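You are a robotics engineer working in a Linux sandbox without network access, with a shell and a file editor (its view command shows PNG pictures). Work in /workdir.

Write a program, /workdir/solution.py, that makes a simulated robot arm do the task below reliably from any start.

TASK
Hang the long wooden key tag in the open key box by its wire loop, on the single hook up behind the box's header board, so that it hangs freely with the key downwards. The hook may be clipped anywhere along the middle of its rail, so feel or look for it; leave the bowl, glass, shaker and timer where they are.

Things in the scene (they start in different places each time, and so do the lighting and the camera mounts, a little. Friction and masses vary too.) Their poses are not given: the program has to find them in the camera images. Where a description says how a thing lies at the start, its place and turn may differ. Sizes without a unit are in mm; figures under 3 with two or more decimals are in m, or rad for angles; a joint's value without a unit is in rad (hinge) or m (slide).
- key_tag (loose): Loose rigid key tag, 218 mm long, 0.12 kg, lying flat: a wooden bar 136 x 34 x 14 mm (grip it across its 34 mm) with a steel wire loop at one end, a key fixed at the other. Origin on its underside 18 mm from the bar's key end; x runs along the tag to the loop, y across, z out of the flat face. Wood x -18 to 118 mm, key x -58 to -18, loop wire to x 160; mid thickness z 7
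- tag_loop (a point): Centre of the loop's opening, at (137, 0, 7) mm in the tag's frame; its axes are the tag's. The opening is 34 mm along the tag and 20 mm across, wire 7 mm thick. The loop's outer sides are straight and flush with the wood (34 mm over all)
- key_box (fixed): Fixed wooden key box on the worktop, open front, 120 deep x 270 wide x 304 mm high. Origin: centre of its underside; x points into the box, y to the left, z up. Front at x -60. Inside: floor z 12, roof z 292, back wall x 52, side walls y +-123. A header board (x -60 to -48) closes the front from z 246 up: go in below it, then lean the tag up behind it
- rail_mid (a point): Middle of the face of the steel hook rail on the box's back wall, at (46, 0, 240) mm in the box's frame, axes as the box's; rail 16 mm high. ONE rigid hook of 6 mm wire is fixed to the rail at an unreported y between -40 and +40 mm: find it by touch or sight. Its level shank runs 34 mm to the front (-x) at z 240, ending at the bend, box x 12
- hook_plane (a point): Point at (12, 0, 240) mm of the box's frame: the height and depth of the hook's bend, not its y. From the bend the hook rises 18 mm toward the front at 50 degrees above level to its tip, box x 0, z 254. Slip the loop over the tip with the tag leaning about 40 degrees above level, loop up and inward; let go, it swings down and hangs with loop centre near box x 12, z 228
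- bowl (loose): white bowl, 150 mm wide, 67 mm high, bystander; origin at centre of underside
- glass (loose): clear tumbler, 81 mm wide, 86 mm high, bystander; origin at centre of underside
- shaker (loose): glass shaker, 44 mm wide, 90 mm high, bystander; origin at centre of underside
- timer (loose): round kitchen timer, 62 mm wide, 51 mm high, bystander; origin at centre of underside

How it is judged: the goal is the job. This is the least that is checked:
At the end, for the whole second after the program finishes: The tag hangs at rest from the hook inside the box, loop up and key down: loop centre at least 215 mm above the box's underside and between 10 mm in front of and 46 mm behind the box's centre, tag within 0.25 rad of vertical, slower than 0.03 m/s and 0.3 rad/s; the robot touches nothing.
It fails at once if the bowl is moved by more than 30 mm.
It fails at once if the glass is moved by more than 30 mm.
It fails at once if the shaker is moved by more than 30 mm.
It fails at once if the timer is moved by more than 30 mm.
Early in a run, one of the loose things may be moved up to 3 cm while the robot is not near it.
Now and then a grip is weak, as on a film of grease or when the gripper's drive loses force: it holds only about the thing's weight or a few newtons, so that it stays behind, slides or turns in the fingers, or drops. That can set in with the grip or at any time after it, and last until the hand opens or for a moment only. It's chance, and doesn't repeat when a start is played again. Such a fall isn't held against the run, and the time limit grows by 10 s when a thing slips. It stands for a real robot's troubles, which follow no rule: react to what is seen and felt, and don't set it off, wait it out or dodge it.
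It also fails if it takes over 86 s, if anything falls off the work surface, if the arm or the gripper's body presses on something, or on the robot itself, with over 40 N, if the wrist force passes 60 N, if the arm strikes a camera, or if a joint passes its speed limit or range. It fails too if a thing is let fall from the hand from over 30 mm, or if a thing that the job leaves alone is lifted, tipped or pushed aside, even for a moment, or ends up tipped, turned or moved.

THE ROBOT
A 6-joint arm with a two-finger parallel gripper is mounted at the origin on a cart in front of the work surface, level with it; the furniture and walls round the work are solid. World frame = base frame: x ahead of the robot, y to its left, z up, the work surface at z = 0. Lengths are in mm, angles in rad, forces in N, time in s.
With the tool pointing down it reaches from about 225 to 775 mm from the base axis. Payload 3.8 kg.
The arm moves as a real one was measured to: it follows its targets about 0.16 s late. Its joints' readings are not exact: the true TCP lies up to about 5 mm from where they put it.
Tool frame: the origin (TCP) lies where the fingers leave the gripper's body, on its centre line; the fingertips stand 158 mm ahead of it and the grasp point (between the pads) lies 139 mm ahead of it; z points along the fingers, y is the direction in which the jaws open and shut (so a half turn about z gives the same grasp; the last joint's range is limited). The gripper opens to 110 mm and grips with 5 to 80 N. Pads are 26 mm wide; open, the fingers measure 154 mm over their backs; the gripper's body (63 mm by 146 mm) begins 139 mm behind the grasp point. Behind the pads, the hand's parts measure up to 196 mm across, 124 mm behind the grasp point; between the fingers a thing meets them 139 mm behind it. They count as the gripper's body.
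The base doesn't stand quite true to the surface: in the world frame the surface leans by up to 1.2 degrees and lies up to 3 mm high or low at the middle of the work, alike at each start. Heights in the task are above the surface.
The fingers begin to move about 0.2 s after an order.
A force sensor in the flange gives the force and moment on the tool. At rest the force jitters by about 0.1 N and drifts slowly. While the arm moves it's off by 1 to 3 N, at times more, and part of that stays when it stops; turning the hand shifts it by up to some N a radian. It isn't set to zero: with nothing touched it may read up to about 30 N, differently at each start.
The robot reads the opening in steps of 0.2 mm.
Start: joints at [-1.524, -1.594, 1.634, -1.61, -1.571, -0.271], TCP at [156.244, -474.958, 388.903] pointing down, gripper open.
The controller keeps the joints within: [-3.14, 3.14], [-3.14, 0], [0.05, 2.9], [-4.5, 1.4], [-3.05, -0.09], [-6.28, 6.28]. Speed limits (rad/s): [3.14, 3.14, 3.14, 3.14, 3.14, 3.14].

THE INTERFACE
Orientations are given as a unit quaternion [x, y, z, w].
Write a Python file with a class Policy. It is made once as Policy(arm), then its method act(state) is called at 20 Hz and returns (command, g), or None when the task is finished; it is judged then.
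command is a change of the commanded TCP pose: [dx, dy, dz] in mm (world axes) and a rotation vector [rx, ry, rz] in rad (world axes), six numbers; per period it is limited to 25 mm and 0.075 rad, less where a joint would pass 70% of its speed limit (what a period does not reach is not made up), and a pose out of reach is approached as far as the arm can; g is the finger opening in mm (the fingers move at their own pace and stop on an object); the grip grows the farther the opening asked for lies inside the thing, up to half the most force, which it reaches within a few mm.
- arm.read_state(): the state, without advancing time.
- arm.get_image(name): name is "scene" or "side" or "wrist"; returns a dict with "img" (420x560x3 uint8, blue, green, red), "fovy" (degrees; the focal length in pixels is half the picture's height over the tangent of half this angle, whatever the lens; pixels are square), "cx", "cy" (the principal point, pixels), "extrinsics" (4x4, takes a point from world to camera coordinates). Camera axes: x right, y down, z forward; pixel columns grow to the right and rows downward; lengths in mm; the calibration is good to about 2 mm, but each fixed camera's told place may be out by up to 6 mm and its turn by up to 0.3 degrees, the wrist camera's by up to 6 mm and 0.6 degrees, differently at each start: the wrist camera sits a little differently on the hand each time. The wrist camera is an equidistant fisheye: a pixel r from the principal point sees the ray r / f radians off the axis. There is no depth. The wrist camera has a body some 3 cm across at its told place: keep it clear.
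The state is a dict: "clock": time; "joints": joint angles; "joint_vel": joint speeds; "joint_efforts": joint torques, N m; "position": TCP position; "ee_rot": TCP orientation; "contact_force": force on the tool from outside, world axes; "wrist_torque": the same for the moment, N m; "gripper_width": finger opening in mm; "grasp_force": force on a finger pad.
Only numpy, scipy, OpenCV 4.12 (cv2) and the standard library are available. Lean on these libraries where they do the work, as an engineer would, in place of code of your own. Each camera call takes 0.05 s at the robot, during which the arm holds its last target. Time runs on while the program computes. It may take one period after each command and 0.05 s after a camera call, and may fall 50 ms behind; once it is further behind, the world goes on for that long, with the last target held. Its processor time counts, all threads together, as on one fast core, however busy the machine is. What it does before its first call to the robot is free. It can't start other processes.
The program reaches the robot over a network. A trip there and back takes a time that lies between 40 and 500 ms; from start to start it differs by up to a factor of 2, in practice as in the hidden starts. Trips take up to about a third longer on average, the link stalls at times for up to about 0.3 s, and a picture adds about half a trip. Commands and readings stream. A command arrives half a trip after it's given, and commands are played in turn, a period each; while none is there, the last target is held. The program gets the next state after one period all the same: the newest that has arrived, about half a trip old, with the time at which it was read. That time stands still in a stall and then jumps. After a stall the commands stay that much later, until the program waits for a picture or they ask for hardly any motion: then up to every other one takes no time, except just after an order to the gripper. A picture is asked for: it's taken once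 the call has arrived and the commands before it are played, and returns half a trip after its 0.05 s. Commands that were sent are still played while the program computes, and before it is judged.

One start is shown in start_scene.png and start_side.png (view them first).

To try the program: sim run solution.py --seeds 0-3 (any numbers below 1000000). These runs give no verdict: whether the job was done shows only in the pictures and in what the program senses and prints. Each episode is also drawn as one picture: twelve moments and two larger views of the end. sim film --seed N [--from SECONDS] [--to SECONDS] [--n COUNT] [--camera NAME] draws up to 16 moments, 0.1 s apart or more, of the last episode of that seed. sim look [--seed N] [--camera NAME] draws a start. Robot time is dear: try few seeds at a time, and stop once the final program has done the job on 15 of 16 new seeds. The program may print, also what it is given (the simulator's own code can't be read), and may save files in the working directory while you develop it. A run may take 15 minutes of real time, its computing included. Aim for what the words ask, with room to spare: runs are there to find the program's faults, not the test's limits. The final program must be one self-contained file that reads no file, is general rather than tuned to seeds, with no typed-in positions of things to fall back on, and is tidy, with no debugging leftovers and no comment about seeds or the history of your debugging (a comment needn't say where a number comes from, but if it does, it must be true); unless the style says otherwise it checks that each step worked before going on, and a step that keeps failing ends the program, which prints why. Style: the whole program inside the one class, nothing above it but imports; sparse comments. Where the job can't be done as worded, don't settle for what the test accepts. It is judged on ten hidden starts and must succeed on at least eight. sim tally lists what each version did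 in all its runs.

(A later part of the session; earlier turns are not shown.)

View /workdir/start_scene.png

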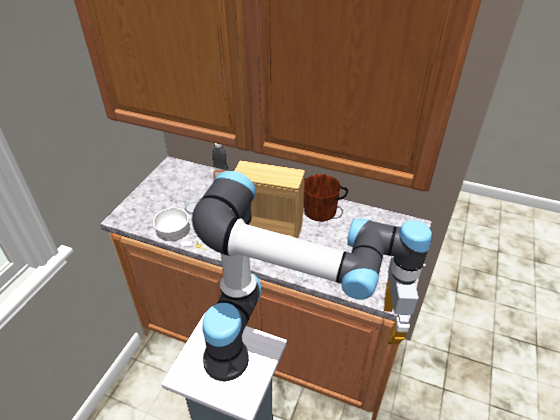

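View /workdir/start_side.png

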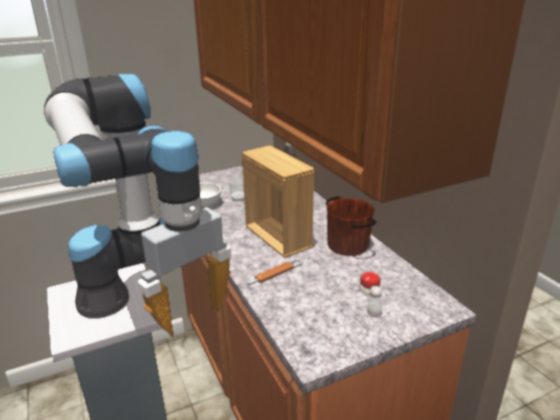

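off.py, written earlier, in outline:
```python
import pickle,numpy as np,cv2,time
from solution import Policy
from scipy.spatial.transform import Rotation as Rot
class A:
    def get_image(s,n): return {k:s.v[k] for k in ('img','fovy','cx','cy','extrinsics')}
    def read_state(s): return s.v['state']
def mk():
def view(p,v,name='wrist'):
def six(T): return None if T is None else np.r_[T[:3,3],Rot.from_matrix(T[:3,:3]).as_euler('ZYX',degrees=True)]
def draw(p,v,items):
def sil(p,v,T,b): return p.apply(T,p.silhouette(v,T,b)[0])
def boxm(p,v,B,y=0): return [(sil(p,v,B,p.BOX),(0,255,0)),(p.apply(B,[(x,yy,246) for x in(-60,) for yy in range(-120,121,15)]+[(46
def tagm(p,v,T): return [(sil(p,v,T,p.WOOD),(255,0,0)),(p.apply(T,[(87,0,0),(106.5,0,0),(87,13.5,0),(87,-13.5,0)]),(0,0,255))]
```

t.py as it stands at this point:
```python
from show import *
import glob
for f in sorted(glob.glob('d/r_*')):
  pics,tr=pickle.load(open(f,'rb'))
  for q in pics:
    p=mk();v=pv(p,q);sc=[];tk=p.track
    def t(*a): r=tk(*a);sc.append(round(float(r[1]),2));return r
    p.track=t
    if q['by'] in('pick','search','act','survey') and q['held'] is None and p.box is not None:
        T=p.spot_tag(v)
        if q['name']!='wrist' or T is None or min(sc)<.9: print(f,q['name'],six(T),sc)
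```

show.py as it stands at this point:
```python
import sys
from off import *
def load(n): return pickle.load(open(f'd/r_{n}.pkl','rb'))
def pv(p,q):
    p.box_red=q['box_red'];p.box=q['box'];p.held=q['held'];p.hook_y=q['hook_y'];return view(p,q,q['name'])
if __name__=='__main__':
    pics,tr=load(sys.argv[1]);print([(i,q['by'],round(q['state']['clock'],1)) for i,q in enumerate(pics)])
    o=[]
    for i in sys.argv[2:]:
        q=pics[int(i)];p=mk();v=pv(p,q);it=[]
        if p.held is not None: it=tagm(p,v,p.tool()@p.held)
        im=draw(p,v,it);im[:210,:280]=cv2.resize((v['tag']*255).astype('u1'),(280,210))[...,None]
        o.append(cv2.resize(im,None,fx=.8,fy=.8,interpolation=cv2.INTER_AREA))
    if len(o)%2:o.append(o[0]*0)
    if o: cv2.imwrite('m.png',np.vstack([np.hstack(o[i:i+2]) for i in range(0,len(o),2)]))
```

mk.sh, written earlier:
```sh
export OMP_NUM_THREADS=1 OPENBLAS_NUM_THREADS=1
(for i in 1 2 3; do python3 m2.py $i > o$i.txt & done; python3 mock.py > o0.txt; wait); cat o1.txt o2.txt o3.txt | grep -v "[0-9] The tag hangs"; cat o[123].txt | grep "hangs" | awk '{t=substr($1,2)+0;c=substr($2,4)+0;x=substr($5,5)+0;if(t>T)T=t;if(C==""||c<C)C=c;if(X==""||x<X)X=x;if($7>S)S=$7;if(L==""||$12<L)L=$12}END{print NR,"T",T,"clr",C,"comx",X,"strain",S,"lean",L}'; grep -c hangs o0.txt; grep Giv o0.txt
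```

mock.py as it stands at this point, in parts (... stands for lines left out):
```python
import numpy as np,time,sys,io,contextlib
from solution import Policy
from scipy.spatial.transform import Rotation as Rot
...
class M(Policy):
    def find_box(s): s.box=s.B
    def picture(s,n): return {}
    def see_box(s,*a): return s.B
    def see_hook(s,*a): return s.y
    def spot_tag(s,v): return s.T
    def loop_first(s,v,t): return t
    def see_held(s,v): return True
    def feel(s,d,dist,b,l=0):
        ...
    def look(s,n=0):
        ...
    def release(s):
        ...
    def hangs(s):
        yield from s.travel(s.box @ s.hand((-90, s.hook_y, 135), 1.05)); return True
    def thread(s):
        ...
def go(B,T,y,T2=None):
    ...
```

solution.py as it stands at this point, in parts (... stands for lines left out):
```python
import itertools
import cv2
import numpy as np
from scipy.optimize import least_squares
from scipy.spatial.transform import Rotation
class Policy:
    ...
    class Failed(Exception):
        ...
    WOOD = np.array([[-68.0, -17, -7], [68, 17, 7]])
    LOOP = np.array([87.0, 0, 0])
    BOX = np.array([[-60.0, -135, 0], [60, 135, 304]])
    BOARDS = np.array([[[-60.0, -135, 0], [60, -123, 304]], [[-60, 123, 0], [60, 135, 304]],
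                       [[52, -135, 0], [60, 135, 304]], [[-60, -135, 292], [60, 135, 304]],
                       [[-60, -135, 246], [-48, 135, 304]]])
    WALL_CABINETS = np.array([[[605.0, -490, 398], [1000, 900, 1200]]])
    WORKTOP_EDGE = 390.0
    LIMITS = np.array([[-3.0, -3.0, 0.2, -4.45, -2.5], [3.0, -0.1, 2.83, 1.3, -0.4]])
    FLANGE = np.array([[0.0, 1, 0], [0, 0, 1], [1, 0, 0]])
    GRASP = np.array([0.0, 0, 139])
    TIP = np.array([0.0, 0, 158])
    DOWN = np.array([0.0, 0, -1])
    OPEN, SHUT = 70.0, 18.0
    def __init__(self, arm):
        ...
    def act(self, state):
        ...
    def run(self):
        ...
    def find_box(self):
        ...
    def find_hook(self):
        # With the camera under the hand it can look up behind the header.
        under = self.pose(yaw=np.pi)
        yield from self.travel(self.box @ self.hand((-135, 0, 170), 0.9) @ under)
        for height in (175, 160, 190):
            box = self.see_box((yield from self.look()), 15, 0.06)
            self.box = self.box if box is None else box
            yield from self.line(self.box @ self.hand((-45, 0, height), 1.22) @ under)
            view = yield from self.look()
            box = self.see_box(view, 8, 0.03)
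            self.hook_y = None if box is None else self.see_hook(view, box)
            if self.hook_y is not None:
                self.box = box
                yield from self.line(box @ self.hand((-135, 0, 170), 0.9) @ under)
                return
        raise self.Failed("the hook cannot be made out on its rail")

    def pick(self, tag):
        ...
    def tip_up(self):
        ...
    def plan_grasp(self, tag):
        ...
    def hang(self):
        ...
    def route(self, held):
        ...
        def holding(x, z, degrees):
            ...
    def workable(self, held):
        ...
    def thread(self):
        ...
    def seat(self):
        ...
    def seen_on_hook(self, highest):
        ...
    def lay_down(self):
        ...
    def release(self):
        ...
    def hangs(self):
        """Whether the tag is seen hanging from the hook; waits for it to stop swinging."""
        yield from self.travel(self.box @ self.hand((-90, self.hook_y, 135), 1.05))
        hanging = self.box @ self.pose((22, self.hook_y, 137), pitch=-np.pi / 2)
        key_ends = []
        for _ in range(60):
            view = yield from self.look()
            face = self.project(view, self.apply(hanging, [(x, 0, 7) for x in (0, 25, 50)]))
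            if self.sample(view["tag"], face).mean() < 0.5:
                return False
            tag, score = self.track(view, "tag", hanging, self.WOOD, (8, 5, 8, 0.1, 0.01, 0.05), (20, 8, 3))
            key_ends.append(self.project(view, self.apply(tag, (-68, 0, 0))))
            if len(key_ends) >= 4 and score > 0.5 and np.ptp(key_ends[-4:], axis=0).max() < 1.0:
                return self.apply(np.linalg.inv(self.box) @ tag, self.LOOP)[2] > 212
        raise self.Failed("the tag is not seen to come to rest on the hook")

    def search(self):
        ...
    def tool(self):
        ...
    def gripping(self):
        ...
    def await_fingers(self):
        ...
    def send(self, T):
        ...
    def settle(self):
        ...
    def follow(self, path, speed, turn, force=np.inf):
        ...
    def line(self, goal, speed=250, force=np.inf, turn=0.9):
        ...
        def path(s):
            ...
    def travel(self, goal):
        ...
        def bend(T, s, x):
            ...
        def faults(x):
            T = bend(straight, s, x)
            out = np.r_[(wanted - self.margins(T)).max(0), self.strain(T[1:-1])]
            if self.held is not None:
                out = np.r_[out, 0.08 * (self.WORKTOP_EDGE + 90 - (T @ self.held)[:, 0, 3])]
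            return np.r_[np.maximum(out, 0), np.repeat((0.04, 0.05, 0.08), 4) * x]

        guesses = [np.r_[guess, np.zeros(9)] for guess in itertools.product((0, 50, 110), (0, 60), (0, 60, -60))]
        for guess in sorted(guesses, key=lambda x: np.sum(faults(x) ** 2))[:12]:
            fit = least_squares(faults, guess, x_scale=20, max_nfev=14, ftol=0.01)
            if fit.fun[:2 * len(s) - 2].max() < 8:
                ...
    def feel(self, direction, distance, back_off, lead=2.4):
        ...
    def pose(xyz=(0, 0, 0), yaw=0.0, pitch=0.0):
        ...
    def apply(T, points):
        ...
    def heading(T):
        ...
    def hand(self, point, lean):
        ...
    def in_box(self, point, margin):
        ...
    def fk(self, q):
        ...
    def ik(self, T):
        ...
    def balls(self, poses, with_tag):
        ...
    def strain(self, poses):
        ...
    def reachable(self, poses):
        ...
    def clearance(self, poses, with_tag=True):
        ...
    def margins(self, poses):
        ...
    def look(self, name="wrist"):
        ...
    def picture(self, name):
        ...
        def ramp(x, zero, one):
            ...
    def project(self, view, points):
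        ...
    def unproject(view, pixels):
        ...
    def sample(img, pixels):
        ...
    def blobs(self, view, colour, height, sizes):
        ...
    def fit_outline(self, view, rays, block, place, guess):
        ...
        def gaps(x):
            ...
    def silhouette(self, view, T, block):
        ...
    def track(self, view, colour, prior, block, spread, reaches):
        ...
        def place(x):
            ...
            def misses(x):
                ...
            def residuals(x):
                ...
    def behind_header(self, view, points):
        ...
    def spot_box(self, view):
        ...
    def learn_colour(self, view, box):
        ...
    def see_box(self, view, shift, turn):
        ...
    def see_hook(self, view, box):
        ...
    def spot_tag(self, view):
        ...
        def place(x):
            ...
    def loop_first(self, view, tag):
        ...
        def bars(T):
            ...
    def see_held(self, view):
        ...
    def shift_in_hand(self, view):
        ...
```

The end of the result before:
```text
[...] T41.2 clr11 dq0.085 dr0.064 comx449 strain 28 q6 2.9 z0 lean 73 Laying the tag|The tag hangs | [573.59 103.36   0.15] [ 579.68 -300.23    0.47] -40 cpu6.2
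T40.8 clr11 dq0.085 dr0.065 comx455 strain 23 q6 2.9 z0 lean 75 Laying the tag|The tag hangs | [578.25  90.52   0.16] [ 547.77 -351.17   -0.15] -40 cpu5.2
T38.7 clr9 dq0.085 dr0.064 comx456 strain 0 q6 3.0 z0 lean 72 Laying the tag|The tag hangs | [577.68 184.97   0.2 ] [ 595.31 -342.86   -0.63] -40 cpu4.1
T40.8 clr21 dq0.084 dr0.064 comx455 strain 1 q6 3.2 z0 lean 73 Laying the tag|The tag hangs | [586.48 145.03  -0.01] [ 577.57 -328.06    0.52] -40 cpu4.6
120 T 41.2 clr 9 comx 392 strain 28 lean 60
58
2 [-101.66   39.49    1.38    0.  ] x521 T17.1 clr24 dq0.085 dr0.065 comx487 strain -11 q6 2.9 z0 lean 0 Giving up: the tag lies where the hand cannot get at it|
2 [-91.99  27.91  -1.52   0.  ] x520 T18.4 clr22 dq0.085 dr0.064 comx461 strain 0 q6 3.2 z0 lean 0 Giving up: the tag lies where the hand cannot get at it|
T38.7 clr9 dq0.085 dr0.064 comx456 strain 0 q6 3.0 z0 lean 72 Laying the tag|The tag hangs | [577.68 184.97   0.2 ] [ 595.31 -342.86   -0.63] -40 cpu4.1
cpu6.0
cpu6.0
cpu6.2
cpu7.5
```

```bash
cd /workdir; cat > t.py <<'E'
from off import *
p=mk();p.opening=110;U=p.pose(yaw=np.pi);P=p.pose
import itertools
Bs=[P((x,y,0),a) for x in(572,600,645) for y in(55,130,205) for a in(-.26,0,.2)]
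def chk(name,f):
    r=[]
    for B in Bs:
        p.box=B;T=np.array([f(y) for y in(-40,40)]);T=B@T;r.append((p.strain(T).max(),p.clearance(T).min()))
    r=np.array(r);print(name,'strain by x',r[:,0].reshape(3,9).max(1),'clr',r[:,1].min())
for x,z,l in[(-135,170,.9),(-120,170,.75),(-120,170,.65),(-110,165,.75),(-45,175,1.22),(-45,160,1.22),(-45,190,1.22),(-25,175,1.15),(-30,175,1.12),(-20,165,1.12),(-30,160,1.1)]: chk(('under',x,z,l),lambda y:p.hand((x,0,z),l)@U)
p.opening=70
for x,z,l in[(-90,135,1.05),(-80,125,.98),(-70,125,1.0),(-75,120,.95),(-75,120,.9)]: chk(('hangs',x,z,l),lambda y:p.hand((x,y,z),l))
for x,z,l in[(-90,135,1.05),(-80,125,.98),(-70,125,1.0)]: chk(('hangs0',x,z,l),lambda y:p.hand((x,max(y,0),z),l))
print([p.strain(p.hand((440,y,190),.3)[None]) for y in(-350,-150,0,100,200,300)])
E
python3 t.py
```

```text
('under', -135, 170, 0.9) strain by x [  4.25  -8.5  -22.92] clr 81.21039163697093
('under', -120, 170, 0.75) strain by x [-29.84 -32.11 -35.38] clr 71.77957016117129
('under', -120, 170, 0.65) strain by x [-38.12 -39.92 -42.51] clr 72.31548634735697
('under', -110, 165, 0.75) strain by x [-31.03 -33.24 -36.4 ] clr 65.82719416504433
('under', -45, 175, 1.22) strain by x [ -7.51 -16.72 -21.45] clr 44.52352078683741
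('under', -45, 160, 1.22) strain by x [ -7.51 -16.7  -21.45] clr 45.8381668596947
('under', -45, 190, 1.22) strain by x [ -7.51 -16.72 -21.45] clr 30.772472546417255
('under', -25, 175, 1.15) strain by x [-18.76 -21.74 -25.91] clr 30.14675182999114
('under', -30, 175, 1.12) strain by x [-19.02 -21.99 -26.15] clr 31.02660435556058
('under', -20, 165, 1.12) strain by x [-20.63 -23.49 -27.46] clr 34.52825564255192
('under', -30, 160, 1.1) strain by x [-19.82 -22.74 -26.82] clr 42.11990779672367
('hangs', -90, 135, 1.05) strain by x [ 43.54   4.92 -14.59] clr 37.52364228328528
('hangs', -80, 125, 0.98) strain by x [ 18.21 -15.37 -19.69] clr 34.32149587947433
('hangs', -70, 125, 1.0) strain by x [  7.91 -15.55 -19.87] clr 32.203901353336306
('hangs', -75, 120, 0.95) strain by x [  6.58 -17.98 -22.06] clr 33.41432091358309
('hangs', -75, 120, 0.9) strain by x [ -4.21 -21.34 -25.11] clr 33.46063254781535
('hangs0', -90, 135, 1.05) strain by x [ 43.54   4.92 -14.59] clr 37.52364228328528
('hangs0', -80, 125, 0.98) strain by x [ 18.21 -15.37 -19.69] clr 34.32149587947433
('hangs0', -70, 125, 1.0) strain by x [  7.91 -15.55 -19.87] clr 32.203901353336306
[array([-133.33]), array([-129.75]), array([-110.18]), array([-93.91]), array([-79.54]), array([-69.34])]
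```

```bash
cd /workdir; python3 - <<'E'
s=open('solution.py').read()
def rep(a,b):
    global s
    assert s.count(a)==1,a
    s=s.replace(a,b)
rep('''        under = self.pose(yaw=np.pi)
        yield from self.travel(self.box @ self.hand((-135, 0, 170), 0.9) @ under)
''','''        under = self.pose(yaw=np.pi)
        outside = self.hand((-125, 0, 170), 0.82) @ under
        yield from self.travel(self.box @ outside)
''')
rep("self.line(box @ self.hand((-135, 0, 170), 0.9) @ under)","self.line(box @ outside)")
rep("(-45, 0, height), 1.22)","(-42, 0, height), 1.21)")
rep('''        yield from self.travel(self.box @ self.hand((-90, self.hook_y, 135), 1.05))
''','''        views = self.box @ np.array([self.hand((x, self.hook_y, z), lean)
                                     for x, z, lean in ((-90, 135, 1.05), (-72, 125, 1.0), (-72, 122, 0.88))])
        yield from self.travel(views[np.maximum(self.strain(views), -5).argmin()])
''')
rep("self.strain(T[1:-1])","self.strain(T[1:])")
rep("fit.fun[:2 * len(s) - 2]","fit.fun[:2 * len(s) - 1]")
open('solution.py','w').write(s)
m=open('mock.py').read()
m=m.replace("        yield from s.travel(s.box @ s.hand((-90, s.hook_y, 135), 1.05)); return True","""        V=s.box @ np.array([s.hand((x, s.hook_y, z), l) for x, z, l in ((-90, 135, 1.05), (-72, 125, 1.0), (-72, 122, 0.88))])
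        yield from s.travel(V[np.maximum(s.strain(V), -5).argmin()]); return True""")
open('mock.py','w').write(m)
E
bash mk.sh; cat solution.py
```

```text
T38.5 clr22 dq0.083 dr0.064 comx452 strain 0 q6 3.0 z0 lean 73 Laying the tag|The tag hangs | [605.53  64.35   0.07] [ 581.58 -251.41   -0.41] 40 cpu3.3
T38.5 clr15 dq0.084 dr0.064 comx457 strain 2 q6 2.9 z-0 lean 72 Laying the tag|The tag hangs | [592.01  56.06   0.08] [ 564.99 -202.89   -0.38] -23 cpu4.0
T39.6 clr22 dq0.085 dr0.065 comx454 strain -1 q6 3.0 z0 lean 70 Laying the tag|The tag hangs | [573.79 156.02   0.22] [ 578.35 -192.9     0.19] -20 cpu4.0
T39.5 clr11 dq0.085 dr0.064 comx454 strain -3 q6 3.0 z-0 lean 73 Laying the tag|The tag hangs | [583.    61.7    0.06] [ 536.59 -321.29   -0.01] -40 cpu4.0
T40.0 clr11 dq0.085 dr0.065 comx449 strain 2 q6 2.9 z0 lean 73 Laying the tag|The tag hangs | [573.59 103.36   0.15] [ 579.68 -300.23    0.47] -40 cpu4.4
T39.4 clr11 dq0.085 dr0.064 comx455 strain 1 q6 2.9 z0 lean 75 Laying the tag|The tag hangs | [578.25  90.52   0.16] [ 547.77 -351.17   -0.15] -40 cpu4.6
T38.8 clr9 dq0.085 dr0.065 comx456 strain 0 q6 3.0 z0 lean 72 Laying the tag|The tag hangs | [577.68 184.97   0.2 ] [ 595.31 -342.86   -0.63] -40 cpu3.7
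T40.8 clr21 dq0.084 dr0.065 comx455 strain 1 q6 3.2 z-0 lean 73 Laying the tag|The tag hangs | [586.48 145.03  -0.01] [ 577.57 -328.06    0.52] -40 cpu4.3
120 T 40.8 clr 9 comx 392 strain 7 lean 60
58
2 [-101.66   39.49    1.38    0.  ] x521 T17.3 clr22 dq0.085 dr0.064 comx487 strain -11 q6 2.9 z0 lean 0 Giving up: the tag lies where the hand cannot get at it|
2 [-91.99  27.91  -1.52   0.  ] x520 T18.5 clr22 dq0.083 dr0.065 comx461 strain 0 q6 3.2 z0 lean 0 Giving up: the tag lies where the hand cannot get at it|
import itertools

import cv2
import numpy as np
from scipy.optimize import least_squares
from scipy.spatial.transform import Rotation


class Policy:
    """Finds the hook by sight, picks the tag up, threads its loop on, feels it seat and lets go."""

    class Failed(Exception):
        pass

    # The tag's frame here is at the middle of its wood, the box's at the centre of its underside.
    WOOD = np.array([[-68.0, -17, -7], [68, 17, 7]])
    LOOP = np.array([87.0, 0, 0])
    BOX = np.array([[-60.0, -135, 0], [60, 135, 304]])
    BOARDS = np.array([[[-60.0, -135, 0], [60, -123, 304]], [[-60, 123, 0], [60, 135, 304]],
                       [[52, -135, 0], [60, 135, 304]], [[-60, -135, 292], [60, 135, 304]],
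                       [[-60, -135, 246], [-48, 135, 304]]])
    WALL_CABINETS = np.array([[[605.0, -490, 398], [1000, 900, 1200]]])
    WORKTOP_EDGE = 390.0
    LIMITS = np.array([[-3.0, -3.0, 0.2, -4.45, -2.5], [3.0, -0.1, 2.83, 1.3, -0.4]])
    FLANGE = np.array([[0.0, 1, 0], [0, 0, 1], [1, 0, 0]])
    GRASP = np.array([0.0, 0, 139])
    TIP = np.array([0.0, 0, 158])
    DOWN = np.array([0.0, 0, -1])
    OPEN, SHUT = 70.0, 18.0

    def __init__(self, arm):
        self.arm = arm
        self.opening = 110.0
        self.home = None
        self.held = None
        self.box_red = 0.24
        self.steps = self.run()

    def act(self, state):
        self.state = state
        try:
            return next(self.steps), self.opening
        except self.Failed as why:
            print(f"Giving up: {why}")
        except StopIteration:
            print("The tag hangs on the hook.")
        return None

    # The job

    def run(self):
        self.target = self.tool()
        self.find_box()
        tag = self.spot_tag(self.picture("side"))
        yield from self.find_hook()
        for _ in range(6):
            self.at_hook = False
            if tag is None:
                tag = yield from self.search()
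            if (yield from self.pick(tag)):
                yield from self.hang()
            if self.held is not None:
                yield from self.lay_down()
            if self.at_hook and (yield from self.hangs()):
                return
            tag = None
        raise self.Failed("the tag is still not on the hook after six picks")

    def find_box(self):
        for _ in range(3):
            self.box = self.spot_box(self.picture("side"))
            if self.box is not None:
                return
        raise self.Failed("the side camera does not show the box")

    def find_hook(self):
        # With the camera under the hand it can look up behind the header.
        under = self.pose(yaw=np.pi)
        outside = self.hand((-125, 0, 170), 0.82) @ under
        yield from self.travel(self.box @ outside)
        for height in (175, 160, 190):
            box = self.see_box((yield from self.look()), 15, 0.06)
            self.box = self.box if box is None else box
            yield from self.line(self.box @ self.hand((-42, 0, height), 1.21) @ under)
            view = yield from self.look()
            box = self.see_box(view, 8, 0.03)
            self.hook_y = None if box is None else self.see_hook(view, box)
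            if self.hook_y is not None:
                self.box = box
                yield from self.line(box @ outside)
                return
        raise self.Failed("the hook cannot be made out on its rail")

    def pick(self, tag):
        self.opening = self.OPEN
        for _ in range(3):
            grasp = self.plan_grasp(tag)
            yield from self.travel(grasp @ self.pose((0, 0, -60)))
            view = yield from self.look()
            before, tag = tag, self.spot_tag(view)
            if tag is None:
                return False
            tag = self.loop_first(view, tag)
            if tag[:3, 0] @ before[:3, 0] > 0.9 and np.linalg.norm(tag[:3, 3] - before[:3, 3]) < 45:
                break
        else:
            return False
        if self.home is None:
            self.home = self.pose((min(tag[0, 3], self.WORKTOP_EDGE + 105), tag[1, 3], 7), self.heading(tag))
        grasp = self.plan_grasp(tag)
        yield from self.line(grasp @ self.pose((0, 0, -50)))
        tip = self.apply(grasp, self.TIP)
        floor = 12 if self.in_box(tip, 15) else 0
        short = np.clip((floor + 7 + 13 * np.hypot(*grasp[:2, 2]) - tip[2]) / -grasp[2, 2], 0, 45)
        yield from self.line(grasp @ self.pose((0, 0, -short)), 100)
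        if short:
            yield from self.feel(grasp[:3, 2], short + 3, 1.3)
        self.opening = self.SHUT
        yield from self.await_fingers()
        self.held = np.linalg.inv(self.target) @ tag
        self.held[1, 3] = 0
        width = self.state["gripper_width"]
        if self.gripping() and (yield from self.line(self.pose((0, 0, 22)) @ self.target, 80)):
            seen = self.see_held((yield from self.look()))
            if seen and self.state["gripper_width"] > width - 1.2 and self.state["grasp_force"] > 25:
                yield from self.tip_up()
                return True
        print("The grip on the tag is not sound.")
        if self.gripping() and (yield from self.line(self.pose((0, 0, -10)) @ self.target, 50, 8)):
            yield from self.feel(self.DOWN, 10, 0.5, 1.3)
        yield from self.release()
        return False

    def tip_up(self):
        """Raises the loop above its neighbours before the tag is swung round."""
        if self.margins(self.target[None])[2, 0] < 22:
            for lift, lean in ((50, 0.35), (70, 0.0)):
                goal = self.pose((0, 0, lift)) @ self.target @ self.pose(self.GRASP, pitch=-lean) @ self.pose(-self.GRASP)
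                if self.reachable(goal[None]) and self.clearance(goal[None])[0] > 10:
                    return (yield from self.line(goal, 120, turn=0.7))

    def plan_grasp(self, tag):
        """The grasp nearest to square on the tag's middle that is free, if possible one fit to hang it with."""
        options = itertools.product((-4, -25, 20, -45, 45), np.radians((0, 12, -12, 25, -25, 40, -40, 55, -55)))
        free = []
        for along, tilt in sorted(options, key=lambda o: abs(o[0]) + 120 * abs(o[1])):
            grasp = tag @ self.hand((along, 0, 0), tilt)
            way = np.array([grasp @ self.pose((0, 0, -back)) for back in (10, 35, 60)])
            if self.reachable(way) and self.clearance(way).min() > 12:
                if abs(tilt) < 0.3 and self.workable(np.linalg.inv(way[0]) @ tag):
                    return grasp
                free.append(grasp)
        if not free:
            raise self.Failed("the tag lies where the hand cannot get at it")
        return free[0]

    def hang(self):
        for _ in range(3):
            if not self.workable(self.held):
                return
            if not (yield from self.travel(self.route(self.held)[0])):
                return
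            for _ in range(3):
                view = yield from self.look()
                moved = self.shift_in_hand(view)
                if moved < 3 or not self.gripping():
                    break
            box = self.see_box(view, 10, 0.015)
            if box is None:
                raise self.Failed("the box cannot be made out from in front of it")
            self.box = box
            if moved > 3 or not self.workable(self.held):
                return
            if (yield from self.thread()):
                yield from self.release()
                return
            if not self.gripping():
                return
            print("The loop did not go onto the hook.")

    def route(self, held):
        """Hand poses: before the box, under the header, over the hook's tip, round its bend, stood up."""
        def holding(x, z, degrees):
            loop = self.box @ self.pose((x, self.hook_y, z), pitch=-np.radians(degrees))
            return loop @ self.pose(-self.LOOP) @ np.linalg.inv(held)

        before = np.array([holding(x, 186, lean) for x, lean in ((-72, 53), (-72, 49), (-70, 45), (-62, 41), (-52, 37), (-42, 33))])
        stood = np.array([holding(11, 243, lean) for lean in np.arange(80, 54, -2.5)])
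        fine = np.maximum(self.strain(stood), self.strain(self.pose((0, 0, -30)) @ stood)) <= 0
        threading = [holding(x, z, 55) for x, z in ((-38, 229), (-13, 265), (9, 243))]
        return [*before[self.strain(before) < -6][:1], *threading, *stood[fine][:1]]

    def workable(self, held):
        way = np.array(self.route(held))
        return len(way) == 5 and self.reachable(way) and self.clearance(way, False).min() > 6

    def thread(self):
        """True with the loop seated on the hook; otherwise the hand backs out of the box."""
        route, planned, reached = self.route(self.held), self.apply(self.held, self.LOOP), 0
        for goal, speed in zip(route[1:], (70, 60, 25, 50)):
            if not (yield from self.line(goal, speed, 7, turn=0.35)):
                break
            self.at_hook = True
            reached += 1
            if reached == 2 and self.shift_in_hand((yield from self.look())) > 6:
                break
        if reached == 4:
            yield from self.line(self.pose((0, 0, -6)) @ self.target, 20, 5)
        if self.gripping() and (reached == 4 or (yield from self.seen_on_hook(252))) and (yield from self.seat()):
            return True
        sag = self.pose((0, 0, np.clip(planned[2] - self.apply(self.held, self.LOOP)[2], -30, 15)))
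        for goal, speed in [(self.target, 22)] + list(zip(route, (70, 35, 22, 35, 35)))[reached::-1]:
            caught = not (yield from self.line(goal @ sag, speed, 8, turn=0.3))
            if caught and (yield from self.seen_on_hook(252)) and (yield from self.seat()):
                return True
        return False

    def seat(self):
        """Lowers the loop onto the hook. A weak grip gives way unfelt, but the tag is then seen to stay up."""
        z = self.apply(np.linalg.inv(self.box) @ self.target @ self.held, self.LOOP)[2]
        return (yield from self.feel(self.DOWN, max(z - 214, 8), 0.0)) or (yield from self.seen_on_hook(240))

    def seen_on_hook(self, highest):
        if self.shift_in_hand((yield from self.look())) == np.inf:
            return False
        x, y, z = self.apply(np.linalg.inv(self.box) @ self.tool() @ self.held, self.LOOP)
        return 3 < x < 42 and abs(y - self.hook_y) < 8 and 221 < z < highest

    def lay_down(self):
        if self.gripping():
            print("Laying the tag down to grip it afresh.")
            self.at_hook = False
            pitch = np.arctan2(self.held[2, 0], -self.held[0, 0])
            for lean in np.linspace(np.clip(pitch, -0.6, 0.6), 0.15, 5):
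                goal = self.home @ self.hand((self.held[0, 3], 0, 0), lean)
                ends = self.apply(goal @ self.held, [(-109, 0, 0), (109, 0, 0)])
                goal[2, 3] += 30 - min(*ends[:, 2], self.apply(goal, self.TIP)[2])
                if self.reachable(goal[None]) and self.clearance(goal[None])[0] > 15:
                    break
            if (yield from self.travel(goal)):
                # A tag that hangs askew turns level in the fingers as it meets the worktop.
                yield from self.line(self.pose((0, 0, 14 - self.apply(goal, self.TIP)[2])) @ goal, 35, 10)
            if self.gripping():
                yield from self.feel(self.DOWN, max(self.apply(self.target, self.TIP)[2] - 5, 1), 0.5, 1.3)
        else:
            print("The tag has slipped out of the fingers.")
        yield from self.release()

    def release(self):
        self.opening = self.OPEN
        self.held = None
        yield from self.await_fingers()
        backs = [self.target @ self.pose((0, 0, -back)) for back in (60, 40, 20)]
        for back in backs:
            if self.reachable(back[None]) and self.clearance(back[None])[0] > 10:
                return (yield from self.line(back, 120))

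    def hangs(self):
        """Whether the tag is seen hanging from the hook; waits for it to stop swinging."""
        views = self.box @ np.array([self.hand((x, self.hook_y, z), lean)
                                     for x, z, lean in ((-90, 135, 1.05), (-72, 125, 1.0), (-72, 122, 0.88))])
        yield from self.travel(views[np.maximum(self.strain(views), -5).argmin()])
        hanging = self.box @ self.pose((22, self.hook_y, 137), pitch=-np.pi / 2)
        key_ends = []
        for _ in range(60):
            view = yield from self.look()
            face = self.project(view, self.apply(hanging, [(x, 0, 7) for x in (0, 25, 50)]))
            if self.sample(view["tag"], face).mean() < 0.5:
                return False
            tag, score = self.track(view, "tag", hanging, self.WOOD, (8, 5, 8, 0.1, 0.01, 0.05), (20, 8, 3))
            key_ends.append(self.project(view, self.apply(tag, (-68, 0, 0))))
            if len(key_ends) >= 4 and score > 0.5 and np.ptp(key_ends[-4:], axis=0).max() < 1.0:
                return self.apply(np.linalg.inv(self.box) @ tag, self.LOOP)[2] > 212
        raise self.Failed("the tag is not seen to come to rest on the hook")

    def search(self):
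        last = self.apply(self.target, self.GRASP)[1]
        for y in (last, self.box[1, 3], self.box[1, 3] - 350, None):
            for name in ("wrist", "side", "scene"):
                tag = self.spot_tag((yield from self.look(name)))
                if tag is not None:
                    return tag
            if y is not None:
< truncated lines 296-489 >
... q[:, :1])
        place = turned.real + 1j * (points[:, :-3, 2] - 162.5)
        strains = [over, folded[:, 0]]
        for a, b, aside, radius in ((0, elbow, 138, 55), (elbow, wrist, 7, 43)):
            nearest = a + (b - a) * np.clip(((place - a) * np.conj(b - a)).real / np.abs(b - a) ** 2, 0, 1)
            strains.append(14 - (np.hypot(np.abs(place - nearest), turned.imag - aside) - radii[:-3] - radius).min(1))
        return np.nan_to_num(np.max(strains, axis=0), nan=500)

    def reachable(self, poses):
        return self.strain(poses).max() <= 0

    def clearance(self, poses, with_tag=True):
        """For each hand pose, the least distance of hand, wrist and held tag from the box and the cabinets."""
        points, radii = self.balls(poses, with_tag)
        in_box = self.apply(np.linalg.inv(self.box), points)
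        gaps = [np.linalg.norm(np.maximum(0, np.maximum(lo - p, p - hi)), axis=-1) - radii
                for p, solids in ((in_box, self.BOARDS), (points, self.WALL_CABINETS)) for lo, hi in solids]
        return np.min(gaps, axis=(0, 2))

    def margins(self, poses):
        """Distances from what is solid, from the worktop, and from where other things stand beside the box."""
        points, radii = self.balls(poses, True)
        aside = np.abs(self.apply(np.linalg.inv(self.box), points)[..., 1])
        things = np.max([self.WORKTOP_EDGE + 215 - points[..., 0], points[..., 2] - 90, 200 - aside], axis=0)
        return np.array([self.clearance(poses), (points[..., 2] - radii).min(1), (things - radii).min(1)])

    # Sight

    def look(self, name="wrist"):
        yield from self.settle()
        return self.picture(name)

    def picture(self, name):
        """A picture with maps of how much each pixel has the colour of box, tag and fingers."""
        view = dict(self.arm.get_image(name), fisheye=name == "wrist")
        self.state = self.arm.read_state()
        view["focal"] = view["img"].shape[0] / 2 / np.tan(np.radians(view["fovy"]) / 2)
        view["eye"] = np.linalg.inv(view["extrinsics"])
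        view["img"] = img = view["img"].astype(np.float32)
        # Log colour ratios, taken against the picture's greys, don't change in shadow.
        tint = np.diff(np.log(cv2.GaussianBlur(img, (3, 3), 0) + 4), axis=2)
        if view["fisheye"]:
            grey = np.median(tint[-25:-5, 200:360], axis=(0, 1)) + (0.015, 0.06)
        else:
            few = img[::4, ::4]
            low, high = few.min(2), few.max(2)
            grey = np.median(tint[::4, ::4][(low > 0.7 * high) & (low > 60) & (high < 250)], axis=0)
        yellow, red = (np.ascontiguousarray(tint[..., i] - np.float32(grey[i])) for i in (0, 1))

        def ramp(x, zero, one):
            return np.clip((x - zero) / (one - zero), 0, 1)

        view["red"], view["finger"] = red, ramp(yellow - red, 0.43, 0.55)
        wood = ramp(yellow, 0.13, 0.25) * (1 - view["finger"])
        view["box"] = wood * ramp(red, 0.39, 0.31)
        view["tag"] = wood * ramp(red, self.box_red + 0.03, self.box_red + 0.085) * ramp(red, 0.7, 0.58)
        if not view["fisheye"]:
            # The fixed cameras blur the tag into the worktop and show the fingers in its colour.
            view["tag"] = cv2.dilate(view["tag"], np.ones((5, 5))) * ramp(red, 0.13, 0.23)
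            points, radii = self.balls(self.tool()[None], False)
            for point, radius in zip(points[0], radii):
                size = (radius + 8) * view["focal"] / np.linalg.norm(point - view["eye"][:3, 3])
                cv2.circle(view["tag"], self.project(view, point).round().astype(int), int(size) + 1, 0, -1)
        return view

    def project(self, view, points):
        p = self.apply(view["extrinsics"], points)
        r = np.linalg.norm(p[..., :2], axis=-1, keepdims=True) + 1e-9
        scale = np.arctan2(r, p[..., 2:]) / r if view["fisheye"] else 1 / p[..., 2:]
        return p[..., :2] * scale * view["focal"] + (view["cx"], view["cy"])

    @staticmethod
    def unproject(view, pixels):
        p = (pixels - (view["cx"], view["cy"])) / view["focal"]
        r = np.linalg.norm(p, axis=1, keepdims=True) + 1e-9
        return p * np.tan(r) / r if view["fisheye"] else p

    @staticmethod
    def sample(img, pixels):
        grid = pixels.astype(np.float32).reshape(-1, pixels.shape[-2], 2)
        return cv2.remap(img, grid, None, cv2.INTER_LINEAR).reshape(pixels.shape[:-1] + img.shape[2:])

    def blobs(self, view, colour, height, sizes):
        """Outlines of patches of a colour, as rays and as points at a height, by area there."""
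        mask = cv2.morphologyEx((view[colour] > 0.5).astype(np.uint8), cv2.MORPH_OPEN, np.ones((3, 3)))
        for contour in cv2.findContours(mask, cv2.RETR_EXTERNAL, cv2.CHAIN_APPROX_NONE)[0]:
            if len(contour) < 30 or contour.min() == 0 or np.any(contour + 1 == mask.shape[::-1]):
                continue
            rays = self.unproject(view, contour[::len(contour) // 60 + 1, 0])
            way = np.c_[rays, np.ones(len(rays))] @ view["eye"][:3, :3].T
            if way[:, 2].max() < -0.1:
                points = view["eye"][:2, 3] + way[:, :2] * (height - view["eye"][2, 3]) / way[:, 2:]
                if sizes[0] < cv2.contourArea(points.astype(np.float32)) < sizes[1]:
                    yield rays, points

    def fit_outline(self, view, rays, block, place, guess):
        corners = np.array(list(itertools.product(*block.T)))

        def gaps(x):
            p = self.apply(view["extrinsics"] @ place(x), corners)
            p = p[:, :2] / p[:, 2:]
            hull = p[cv2.convexHull(p.astype(np.float32), returnPoints=False).ravel()]
            normals = (np.roll(hull, -1, axis=0) - hull)[:, ::-1] * (1, -1)
            normals /= np.linalg.norm(normals, axis=1, keepdims=True) + 1e-12
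            return (rays @ normals.T - (normals * hull).sum(1)).max(1) * view["focal"] + 0.5

        scale = [1, 1, 0.01, 0.01][:len(guess)]
        return place(least_squares(gaps, guess, x_scale=scale, loss="soft_l1", max_nfev=15).x)

    def silhouette(self, view, T, block):
        """Points along those edges of a block that make its outline, and the edges' directions."""
        eye = self.apply(np.linalg.inv(T), view["eye"][:3, 3])
        facing = np.array([eye < block[0], eye > block[1]])
        points, directions = [], []
        for k, a, b in itertools.product(range(3), (0, 1), (0, 1)):
            i, j = (k + 1) % 3, (k + 2) % 3
            if facing[a, i] != facing[b, j]:
                along = np.linspace(block[0, k] + 5, block[1, k] - 5, int(2 * np.sqrt(block[1, k] - block[0, k])))
                axes = np.eye(3)
                points.append(np.outer(along, axes[k]) + block[a, i] * axes[i] + block[b, j] * axes[j])
                directions.append(np.tile(axes[k], (len(along), 1)))
        return np.vstack(points), np.vstack(directions)

    def track(self, view, colour, prior, block, spread, reaches):
        """Fits a block's pose to the edges of its colour; also gives the share of its outline that agrees."""
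        def place(x):
            T = np.eye(4)
            T[:3, :3], T[:3, 3] = Rotation.from_rotvec(x[3:] * spread[3:]).as_matrix(), x[:3] * spread[:3]
            return prior @ T

        x = np.zeros(6)
        for reach in reaches:
            T = place(x)
            points, directions = self.silhouette(view, T, block)
            uv = self.project(view, self.apply(T, points))
            out = (self.project(view, self.apply(T, points + directions)) - uv)[:, ::-1] * (1, -1)
            out /= np.linalg.norm(out, axis=1, keepdims=True) + 1e-9
            out *= np.sign(((uv - self.project(view, self.apply(T, block.mean(0)))) * out).sum(1))[:, None]
            offsets = np.arange(-reach - 3, reach + 4.0)
            profile = self.sample(view[colour], uv[:, None] + offsets[:, None] * out[:, None])
            steps = cv2.filter2D(profile, -1, np.array([[1, 1, 1, 0, -1, -1, -1]]) / 3)[:, 3:-3]
            found = uv + offsets[3:-3][(steps - 0.004 * np.abs(offsets[3:-3])).argmax(1), None] * out
            across = found[:, None] + np.arange(-3, 3.1, 0.5)[:, None] * out[:, None]
            bottom = 365 if view["fisheye"] else 414
            visible = np.all((found > 5) & (found < (554, bottom)), axis=1) & (self.sample(view["finger"], across).max(1) < 0.5)
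            if colour == "tag":
                visible &= ~self.behind_header(view, self.apply(T, points))
            good = visible & (steps.max(1) > 0.6)
            if good.sum() < 12:
                return prior, 0.0
            colours = self.sample(view["img"], across[good])
            pure = np.stack([colours[:, :2].mean(1), colours[:, -2:].mean(1)], axis=1)
            parts = np.clip(colours[:, 2:-2] @ np.linalg.pinv(pure), 1e-3, None)
            points, out = points[good], out[good]
            found = found[good] + ((parts[..., 0] / parts.sum(2)).sum(1) * 0.5 - 2.25)[:, None] * out

            def misses(x):
                return ((self.project(view, self.apply(place(x), points)) - found) * out).sum(1)

            def residuals(x):
                return np.r_[np.arcsinh(misses(x) / (0.3 * reach)) * 0.3 * reach, x]

            x = least_squares(residuals, x, max_nfev=8).x
        return place(x), (np.abs(misses(x)) < 1.5).sum() / visible.sum()

    def behind_header(self, view, points):
        into_box = np.linalg.inv(self.box)
        eye, p = self.apply(into_box, view["eye"][:3, 3]), self.apply(into_box, points)
        crossing = eye + (p - eye) * (-60 - eye[0]) / (p[..., :1] - eye[0])
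        return (p[..., 0] > -60) & (np.abs(crossing[..., 1]) < 135) & (crossing[..., 2] > 238)

    def spot_box(self, view):
        fits = [(None, 0.55)]
        for rays, points in self.blobs(view, "box", 150, (30000, 400000)):
            box = self.fit_outline(view, rays, self.BOX, lambda x: self.pose((x[0], x[1], 0), x[2]), [*points.mean(0), 0])
            fits.append(self.track(view, "box", box, self.BOX, (20, 20, 3, 0.01, 0.01, 0.1), (6, 3)))
        box = max(fits, key=lambda fit: fit[1])[0]
        if box is not None:
            self.learn_colour(view, box)
            return self.pose((*box[:2, 3], 0), self.heading(box))

    def learn_colour(self, view, box):
        uv = self.project(view, self.apply(box, list(itertools.product([0], range(-100, 101, 10), range(40, 201, 20)))))
        self.box_red = float(np.median(self.sample(view["red"], uv)[self.sample(view["box"], uv) > 0.5]))

    def see_box(self, view, shift, turn):
        box, score = self.track(view, "box", self.box, self.BOX, (shift, shift, 8, 0.012, 0.012, turn), (28, 10, 4, 3))
        if score > 0.55:
            self.learn_colour(view, box)
            return box

    def see_hook(self, view, box):
        """The hook's y, from its rising end, which shows against the wood above the rail."""
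        ys, zs = np.arange(-58, 58.1, 0.5), np.arange(215, 270, 0.5)
        grid = np.stack(np.broadcast_arrays(2.0, ys, zs[:, None]), axis=-1)
        steel = 1 - self.sample(view["box"], self.project(view, self.apply(box, grid)))
        top = np.flatnonzero(np.diff((steel.mean(1) > 0.6).astype(int)) < 0)
        if not len(top):
            return None
        column = steel[top[0] + 12:top[0] + 28].mean(0)
        match = np.convolve(column, np.r_[-np.ones(6), np.zeros(3), np.ones(11), np.zeros(3), -np.ones(6)] / 11, "same")
        peak = match.argmax()
        if match[peak] < 0.5 or abs(ys[peak]) > 46:
            return None
        near = slice(peak - 11, peak + 12)
        return float(np.average(ys[near], weights=column[near]))

    def spot_tag(self, view):
        """The pose of the tag lying flat or propped up at one end, whichever way round."""
        def place(x):
            return self.pose((x[0], x[1], 7 + 105 * abs(np.sin(x[3]))), x[2], x[3])

        fits = [(None, 0.7)]
        for rays, points in self.blobs(view, "tag", 10, (2500, 25000)):
            centre, axis = points.mean(0), np.linalg.svd(points - points.mean(0), full_matrices=False)[2][0]
            if not -20 < centre[0] - self.WORKTOP_EDGE < 380:
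                continue
            guess = [*centre, np.arctan(axis[1] / axis[0])]
            flat = self.fit_outline(view, rays, self.WOOD, lambda x: place([*x, 0]), guess)
            fits.append(self.track(view, "tag", flat, self.WOOD, (10, 10, 3, 0.01, 0.02, 0.1), (5, 3)))
            if view["fisheye"] and fits[-1][1] < 0.8:
                for pitch in (-0.4, 0.4, -0.9, 0.9):
                    propped = self.fit_outline(view, rays, self.WOOD, place, guess + [pitch])
                    tag, score = self.track(view, "tag", propped, self.WOOD, (10, 10, 5, 0.05, 0.1, 0.1), (5, 3))
                    fits.append((tag, score - 0.1))
        return max(fits, key=lambda fit: fit[1])[0]

    def loop_first(self, view, tag):
        """The tag's pose with x toward the end that has two steel bars, less red than what is round them."""
        def bars(T):
            grid = list(itertools.product((-13.5, 13.5, -23, 0, 23), range(73, 98, 2)))
            uv = self.project(view, self.apply(T, [(x, y, 1) for y, x in grid]))
            red = np.median(self.sample(view["red"], uv).reshape(5, -1), axis=1)
            return np.median(red[2:]) - red[:2].max() + 0.5 * (red[3] - red[2:].max())

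        return max(tag, tag @ self.pose(yaw=np.pi), key=bars)

    def see_held(self, view):
        """Updates the tag's pose in the hand, where it can slide and turn between the pads."""
        tool, spread = self.tool(), (10, 5, 3, 0.02, 0.1, 0.05)
        tag, score = self.track(view, "tag", tool @ self.held, self.WOOD, spread, (14, 5, 3))
        if score < 0.75:
            ring = [(x, side * 17, 7) for x in range(-60, 61, 20) for side in (-1, 1)] + [(x, y, 7) for x in (-68, 68) for y in (-8, -3, 3, 8)]
            ring = np.array(ring, float)
            inward = np.where(np.abs(ring) >= (68, 17, 99), -4 * np.sign(ring), 0)
            guesses = [tool @ self.pose((0, self.held[1, 3], depth), pitch=pitch) @ self.pose((slide, 0, 0))
                       for depth in (140, 152) for pitch in np.pi + np.arange(-1.2, 1.21, 0.1) for slide in range(-102, 103, 6)]
            points = np.array([self.apply(T, np.r_[ring + inward, ring - inward]) for T in guesses])
            inside = self.sample(view["tag"], self.project(view, points))
            inside *= np.tile(~self.behind_header(view, points[:, :len(ring)]), 2)
            guess = guesses[(inside[:, :len(ring)] - inside[:, len(ring):]).sum(1).argmax()]
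            tag, score = self.track(view, "tag", guess, self.WOOD, spread, (14, 5, 3))
        if score >= 0.65:
            self.held = np.linalg.inv(tool) @ tag
        return score >= 0.65

    def shift_in_hand(self, view):
        before = self.apply(self.held, self.LOOP)
        if not (self.gripping() and self.see_held(view)):
            return np.inf
        return np.linalg.norm(self.apply(self.held, self.LOOP) - before)
```

```bash
cd /workdir; python3 - <<'E'
s=open('solution.py').read()
def rep(a,b):
    global s
    assert s.count(a)==1,a
    s=s.replace(a,b)
rep("yield from self.line(grasp @ self.pose((0, 0, -50)))","yield from self.travel(grasp @ self.pose((0, 0, -50)))")
rep('''            box = self.see_box(view, 10, 0.015)
''','''            if moved >= 3:
                return
            box = self.see_box(view, 10, 0.015)
''')
rep("if moved > 3 or not self.workable","if not self.workable")
rep("        self.home = None\n        self.held = None\n","        self.box = self.hook_y = self.home = None\n        self.held = None  # the tag's pose in the hand\n        self.at_hook = False\n")
rep('''        backs = [self.target @ self.pose((0, 0, -back)) for back in (60, 40, 20)]
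        for back in backs:
''','''        for distance in (60, 40, 20):
            back = self.target @ self.pose((0, 0, -distance))
''')
rep('''        before = np.array([holding(x, 186, lean) for x, lean in ((-72, 53), (-72, 49), (-70, 45), (-62, 41), (-52, 37), (-42, 33))])
''','''        before = np.array([holding(x, 186, lean)
                           for x, lean in ((-72, 53), (-72, 49), (-70, 45), (-62, 41), (-52, 37), (-42, 33))])
''')
rep('''            ring = [(x, side * 17, 7) for x in range(-60, 61, 20) for side in (-1, 1)] + [(x, y, 7) for x in (-68, 68) for y in (-8, -3, 3, 8)]
            ring = np.array(ring, float)
''','''            ring = np.array([*itertools.product(range(-60, 61, 20), (-17, 17), [7.0]),
                             *itertools.product((-68, 68), (-8, -3, 3, 8), [7.0])])
''')
rep('''                       for depth in (140, 152) for pitch in np.pi + np.arange(-1.2, 1.21, 0.1) for slide in range(-102, 103, 6)]
''','''                       for depth in (140, 152) for pitch in np.pi + np.arange(-1.2, 1.21, 0.1)
                       for slide in range(-102, 103, 6)]
''')
rep('''            bottom = 365 if view["fisheye"] else 414
            visible = np.all((found > 5) & (found < (554, bottom)), axis=1) & (self.sample(view["finger"], across).max(1) < 0.5)
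''','''            visible = np.all((found > 5) & (found < (554, 365 if view["fisheye"] else 414)), axis=1)
            visible &= self.sample(view["finger"], across).max(1) < 0.5
''')
open('solution.py','w').write(s)
E
cat > t.py <<'E'
from show import *
pics,tr=load('617_84')
for q in pics:
    if q['held'] is not None:
        p=mk();v=pv(p,q);a=p.apply(p.held,p.LOOP);p.held=p.held@p.pose((35,0,0),pitch=.4);t=time.time();print(q['by'],p.see_held(v),p.apply(p.held,p.LOOP)-a,time.time()-t)
E
python3 t.py; sim run solution.py --seeds 100-105
```

```text
pick True [-0.39 -0.08 -3.37] 0.19265341758728027
hang True [ -1.56   0.13 -14.39] 0.1823711395263672
thread True [  2.47  -0.92 -38.37] 0.16113591194152832
seed 100: ran (42.22 s, 0.38 s of it while the program computed)
  peaks (forces smoothed over 0.04 s; joint_speed as a share of its limit): {'wrist_N': 16.12, 'joint_speed': 0.53}
  printed:
    The tag hangs on the hook.
seed 101: ran (35.75 s, 0.14 s of it while the program computed)
  peaks (forces smoothed over 0.04 s; joint_speed as a share of its limit): {'wrist_N': 18.97, 'joint_speed': 0.54}
  printed:
    The tag hangs on the hook.
seed 102: stopped at 5.07 s: the arm or the gripper's body pressed on something with over 40 N (5.07 s, 0.17 s of it while the program computed)
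  peaks (forces smoothed over 0.04 s; joint_speed as a share of its limit): {'wrist_N': 7.44, 'joint_speed': 0.53}
seed 103: ran (57.16 s, 0.42 s of it while the program computed)
  peaks (forces smoothed over 0.04 s; joint_speed as a share of its limit): {'wrist_N': 16.26, 'joint_speed': 0.54}
  printed:
    The grip on the tag is not sound.
    The tag hangs on the hook.
seed 104: ran (58.8 s, 0.47 s of it while the program computed)
  peaks (forces smoothed over 0.04 s; joint_speed as a share of its limit): {'wrist_N': 15.5, 'joint_speed': 0.53}
  printed:
    The grip on the tag is not sound.
    The tag hangs on the hook.
seed 105: ran (38.88 s, 0.41 s of it while the program computed)
  peaks (forces smoothed over 0.04 s; joint_speed as a share of its limit): {'wrist_N': 17.67, 'joint_speed': 0.54}
  printed:
    The tag hangs on the hook.
seed 100 drawn, picture: /workdir/pics/film_40_100.png
seed 101 drawn, picture: /workdir/pics/film_40_101.png
seed 102 drawn, picture: /workdir/pics/film_40_102.png
seed 103 drawn, picture: /workdir/pics/film_40_103.png
seed 104 drawn, picture: /workdir/pics/film_40_104.png
seed 105 drawn, picture: /workdir/pics/film_40_105.png
6 run
```

View /workdir/pics/film_40_102.png

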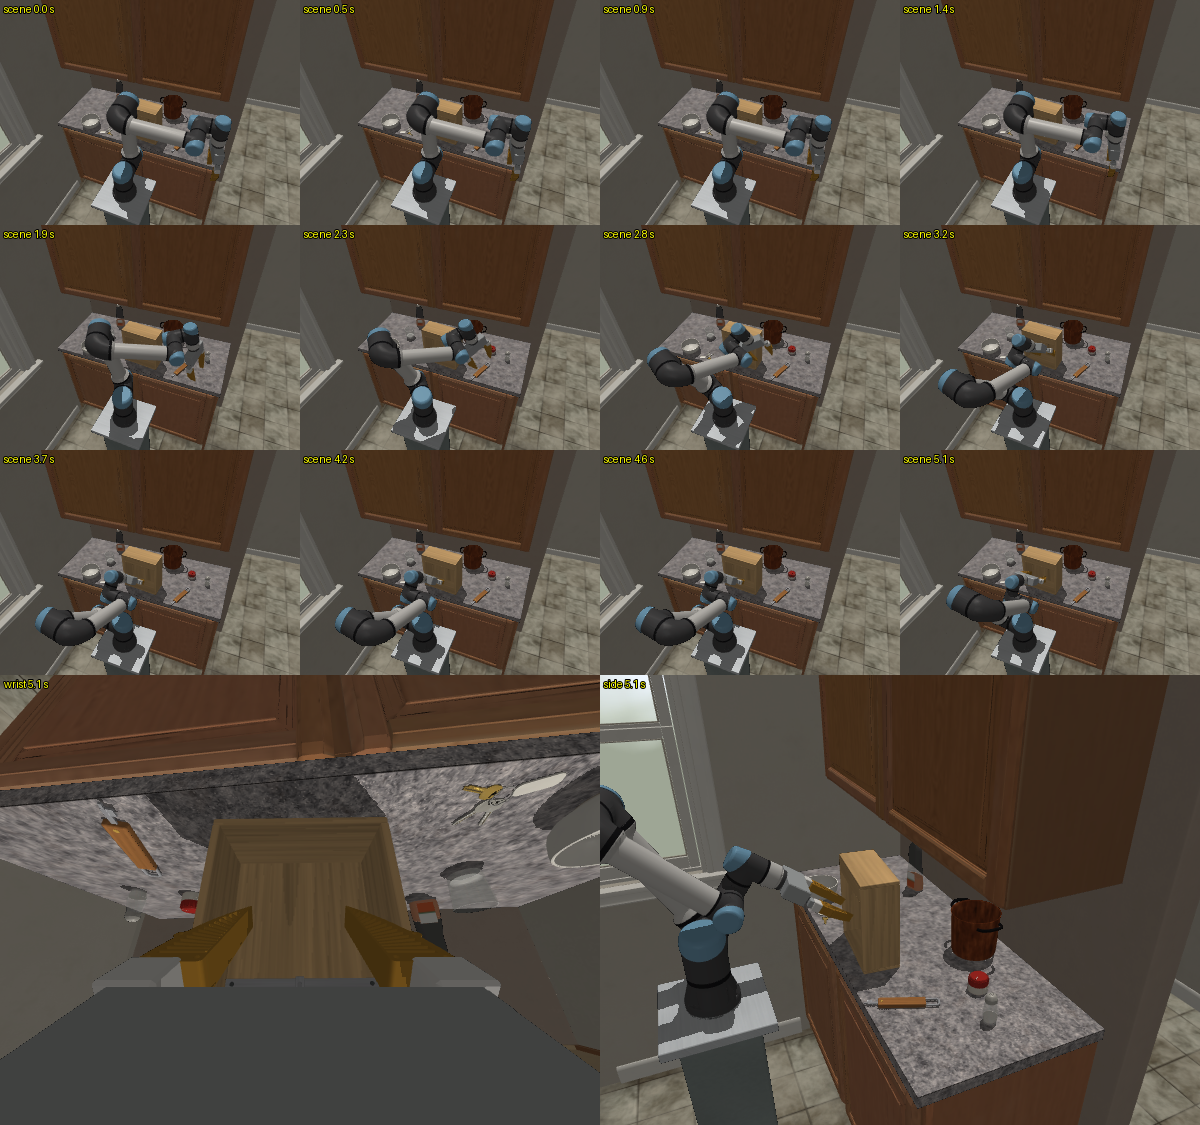

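```bash
cd /workdir; cat > p3.py <<'E'
import sys; sys.path.insert(0,'/workdir')
import solution,numpy as np
class Policy(solution.Policy):
    def act(s,st):
        s.state=st; s.box=s.spot_box(s.picture('side')); t=None if s.box is None else s.spot_tag(s.picture('side'))
        f=lambda T:'None' if T is None else '%.0f %.0f %.2f'%(T[0,3],T[1,3],s.heading(T))
        print('POSE',f(s.box),f(t)); return None
E
sim run p3.py --seeds 102-102 | grep POSE; sim run p3.py --seeds 200-247 | grep POSE | sort -k2n | tee poses.txt
```

```text
    POSE 508 77 -0.10 509 -230 -0.34
    POSE 519 52 -0.04 490 -351 -0.64
    POSE 604 132 0.18 492 -325 -0.55
    POSE 609 90 -0.05 542 -164 0.57
    POSE 611 124 0.15 497 -239 0.18
    POSE 611 179 -0.16 503 -325 -0.59
    POSE 612 129 0.02 499 -237 -0.01
    POSE 613 127 0.05 572 -166 0.04
    POSE 615 90 0.07 528 -287 0.35
    POSE 616 69 0.10 492 -264 0.35
    POSE 617 131 -0.03 509 -286 0.27
    POSE 617 149 0.13 509 -166 0.17
    POSE 619 115 -0.07 559 -211 0.28
    POSE 621 167 0.15 520 -165 0.03
    POSE 621 174 0.03 503 -240 -0.10
    POSE 621 64 -0.17 503 -235 0.14
    POSE 622 111 -0.17 536 -282 -0.48
    POSE 622 97 -0.17 564 -277 -0.18
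    POSE 623 128 0.07 542 -206 -0.29
    POSE 624 112 0.05 532 -317 0.31
    POSE 625 144 -0.20 583 -292 0.34
    POSE 625 167 -0.12 519 -103 -0.15
    POSE 626 152 -0.05 496 -278 0.57
    POSE 627 181 -0.04 522 -219 -0.17
    POSE 627 94 0.06 500 -314 -0.21
    POSE 629 154 0.05 561 -115 0.53
    POSE 629 155 0.12 492 -224 -0.11
    POSE 629 95 0.10 543 -316 0.36
    POSE 630 119 -0.10 557 -205 0.04
    POSE 631 147 -0.11 539 -296 -0.04
    POSE 633 117 -0.12 534 -186 0.17
    POSE 633 158 -0.14 508 -308 -0.15
    POSE 633 164 0.04 587 -181 -0.08
    POSE 633 61 -0.06 517 -311 0.29
    POSE 634 69 0.15 565 -253 -0.53
    POSE 634 96 0.17 568 -260 0.11
    POSE 635 188 -0.08 501 -272 -0.06
    POSE 636 114 -0.09 488 -229 0.64
    POSE 637 172 0.02 528 -321 -0.28
    POSE 638 93 -0.13 523 -140 0.36
    POSE 639 139 0.04 508 -179 0.47
    POSE 639 99 0.08 520 -300 -0.23
    POSE 640 152 0.02 558 -291 -0.16
    POSE 642 105 -0.12 515 -211 -0.55
    POSE 642 122 -0.08 495 -329 -0.83
    POSE 642 75 0.14 517 -309 -0.13
    POSE 644 115 -0.08 574 -229 0.33
    POSE 648 152 0.01 570 -244 0.38
    POSE 649 138 0.02 528 -320 -0.14
```

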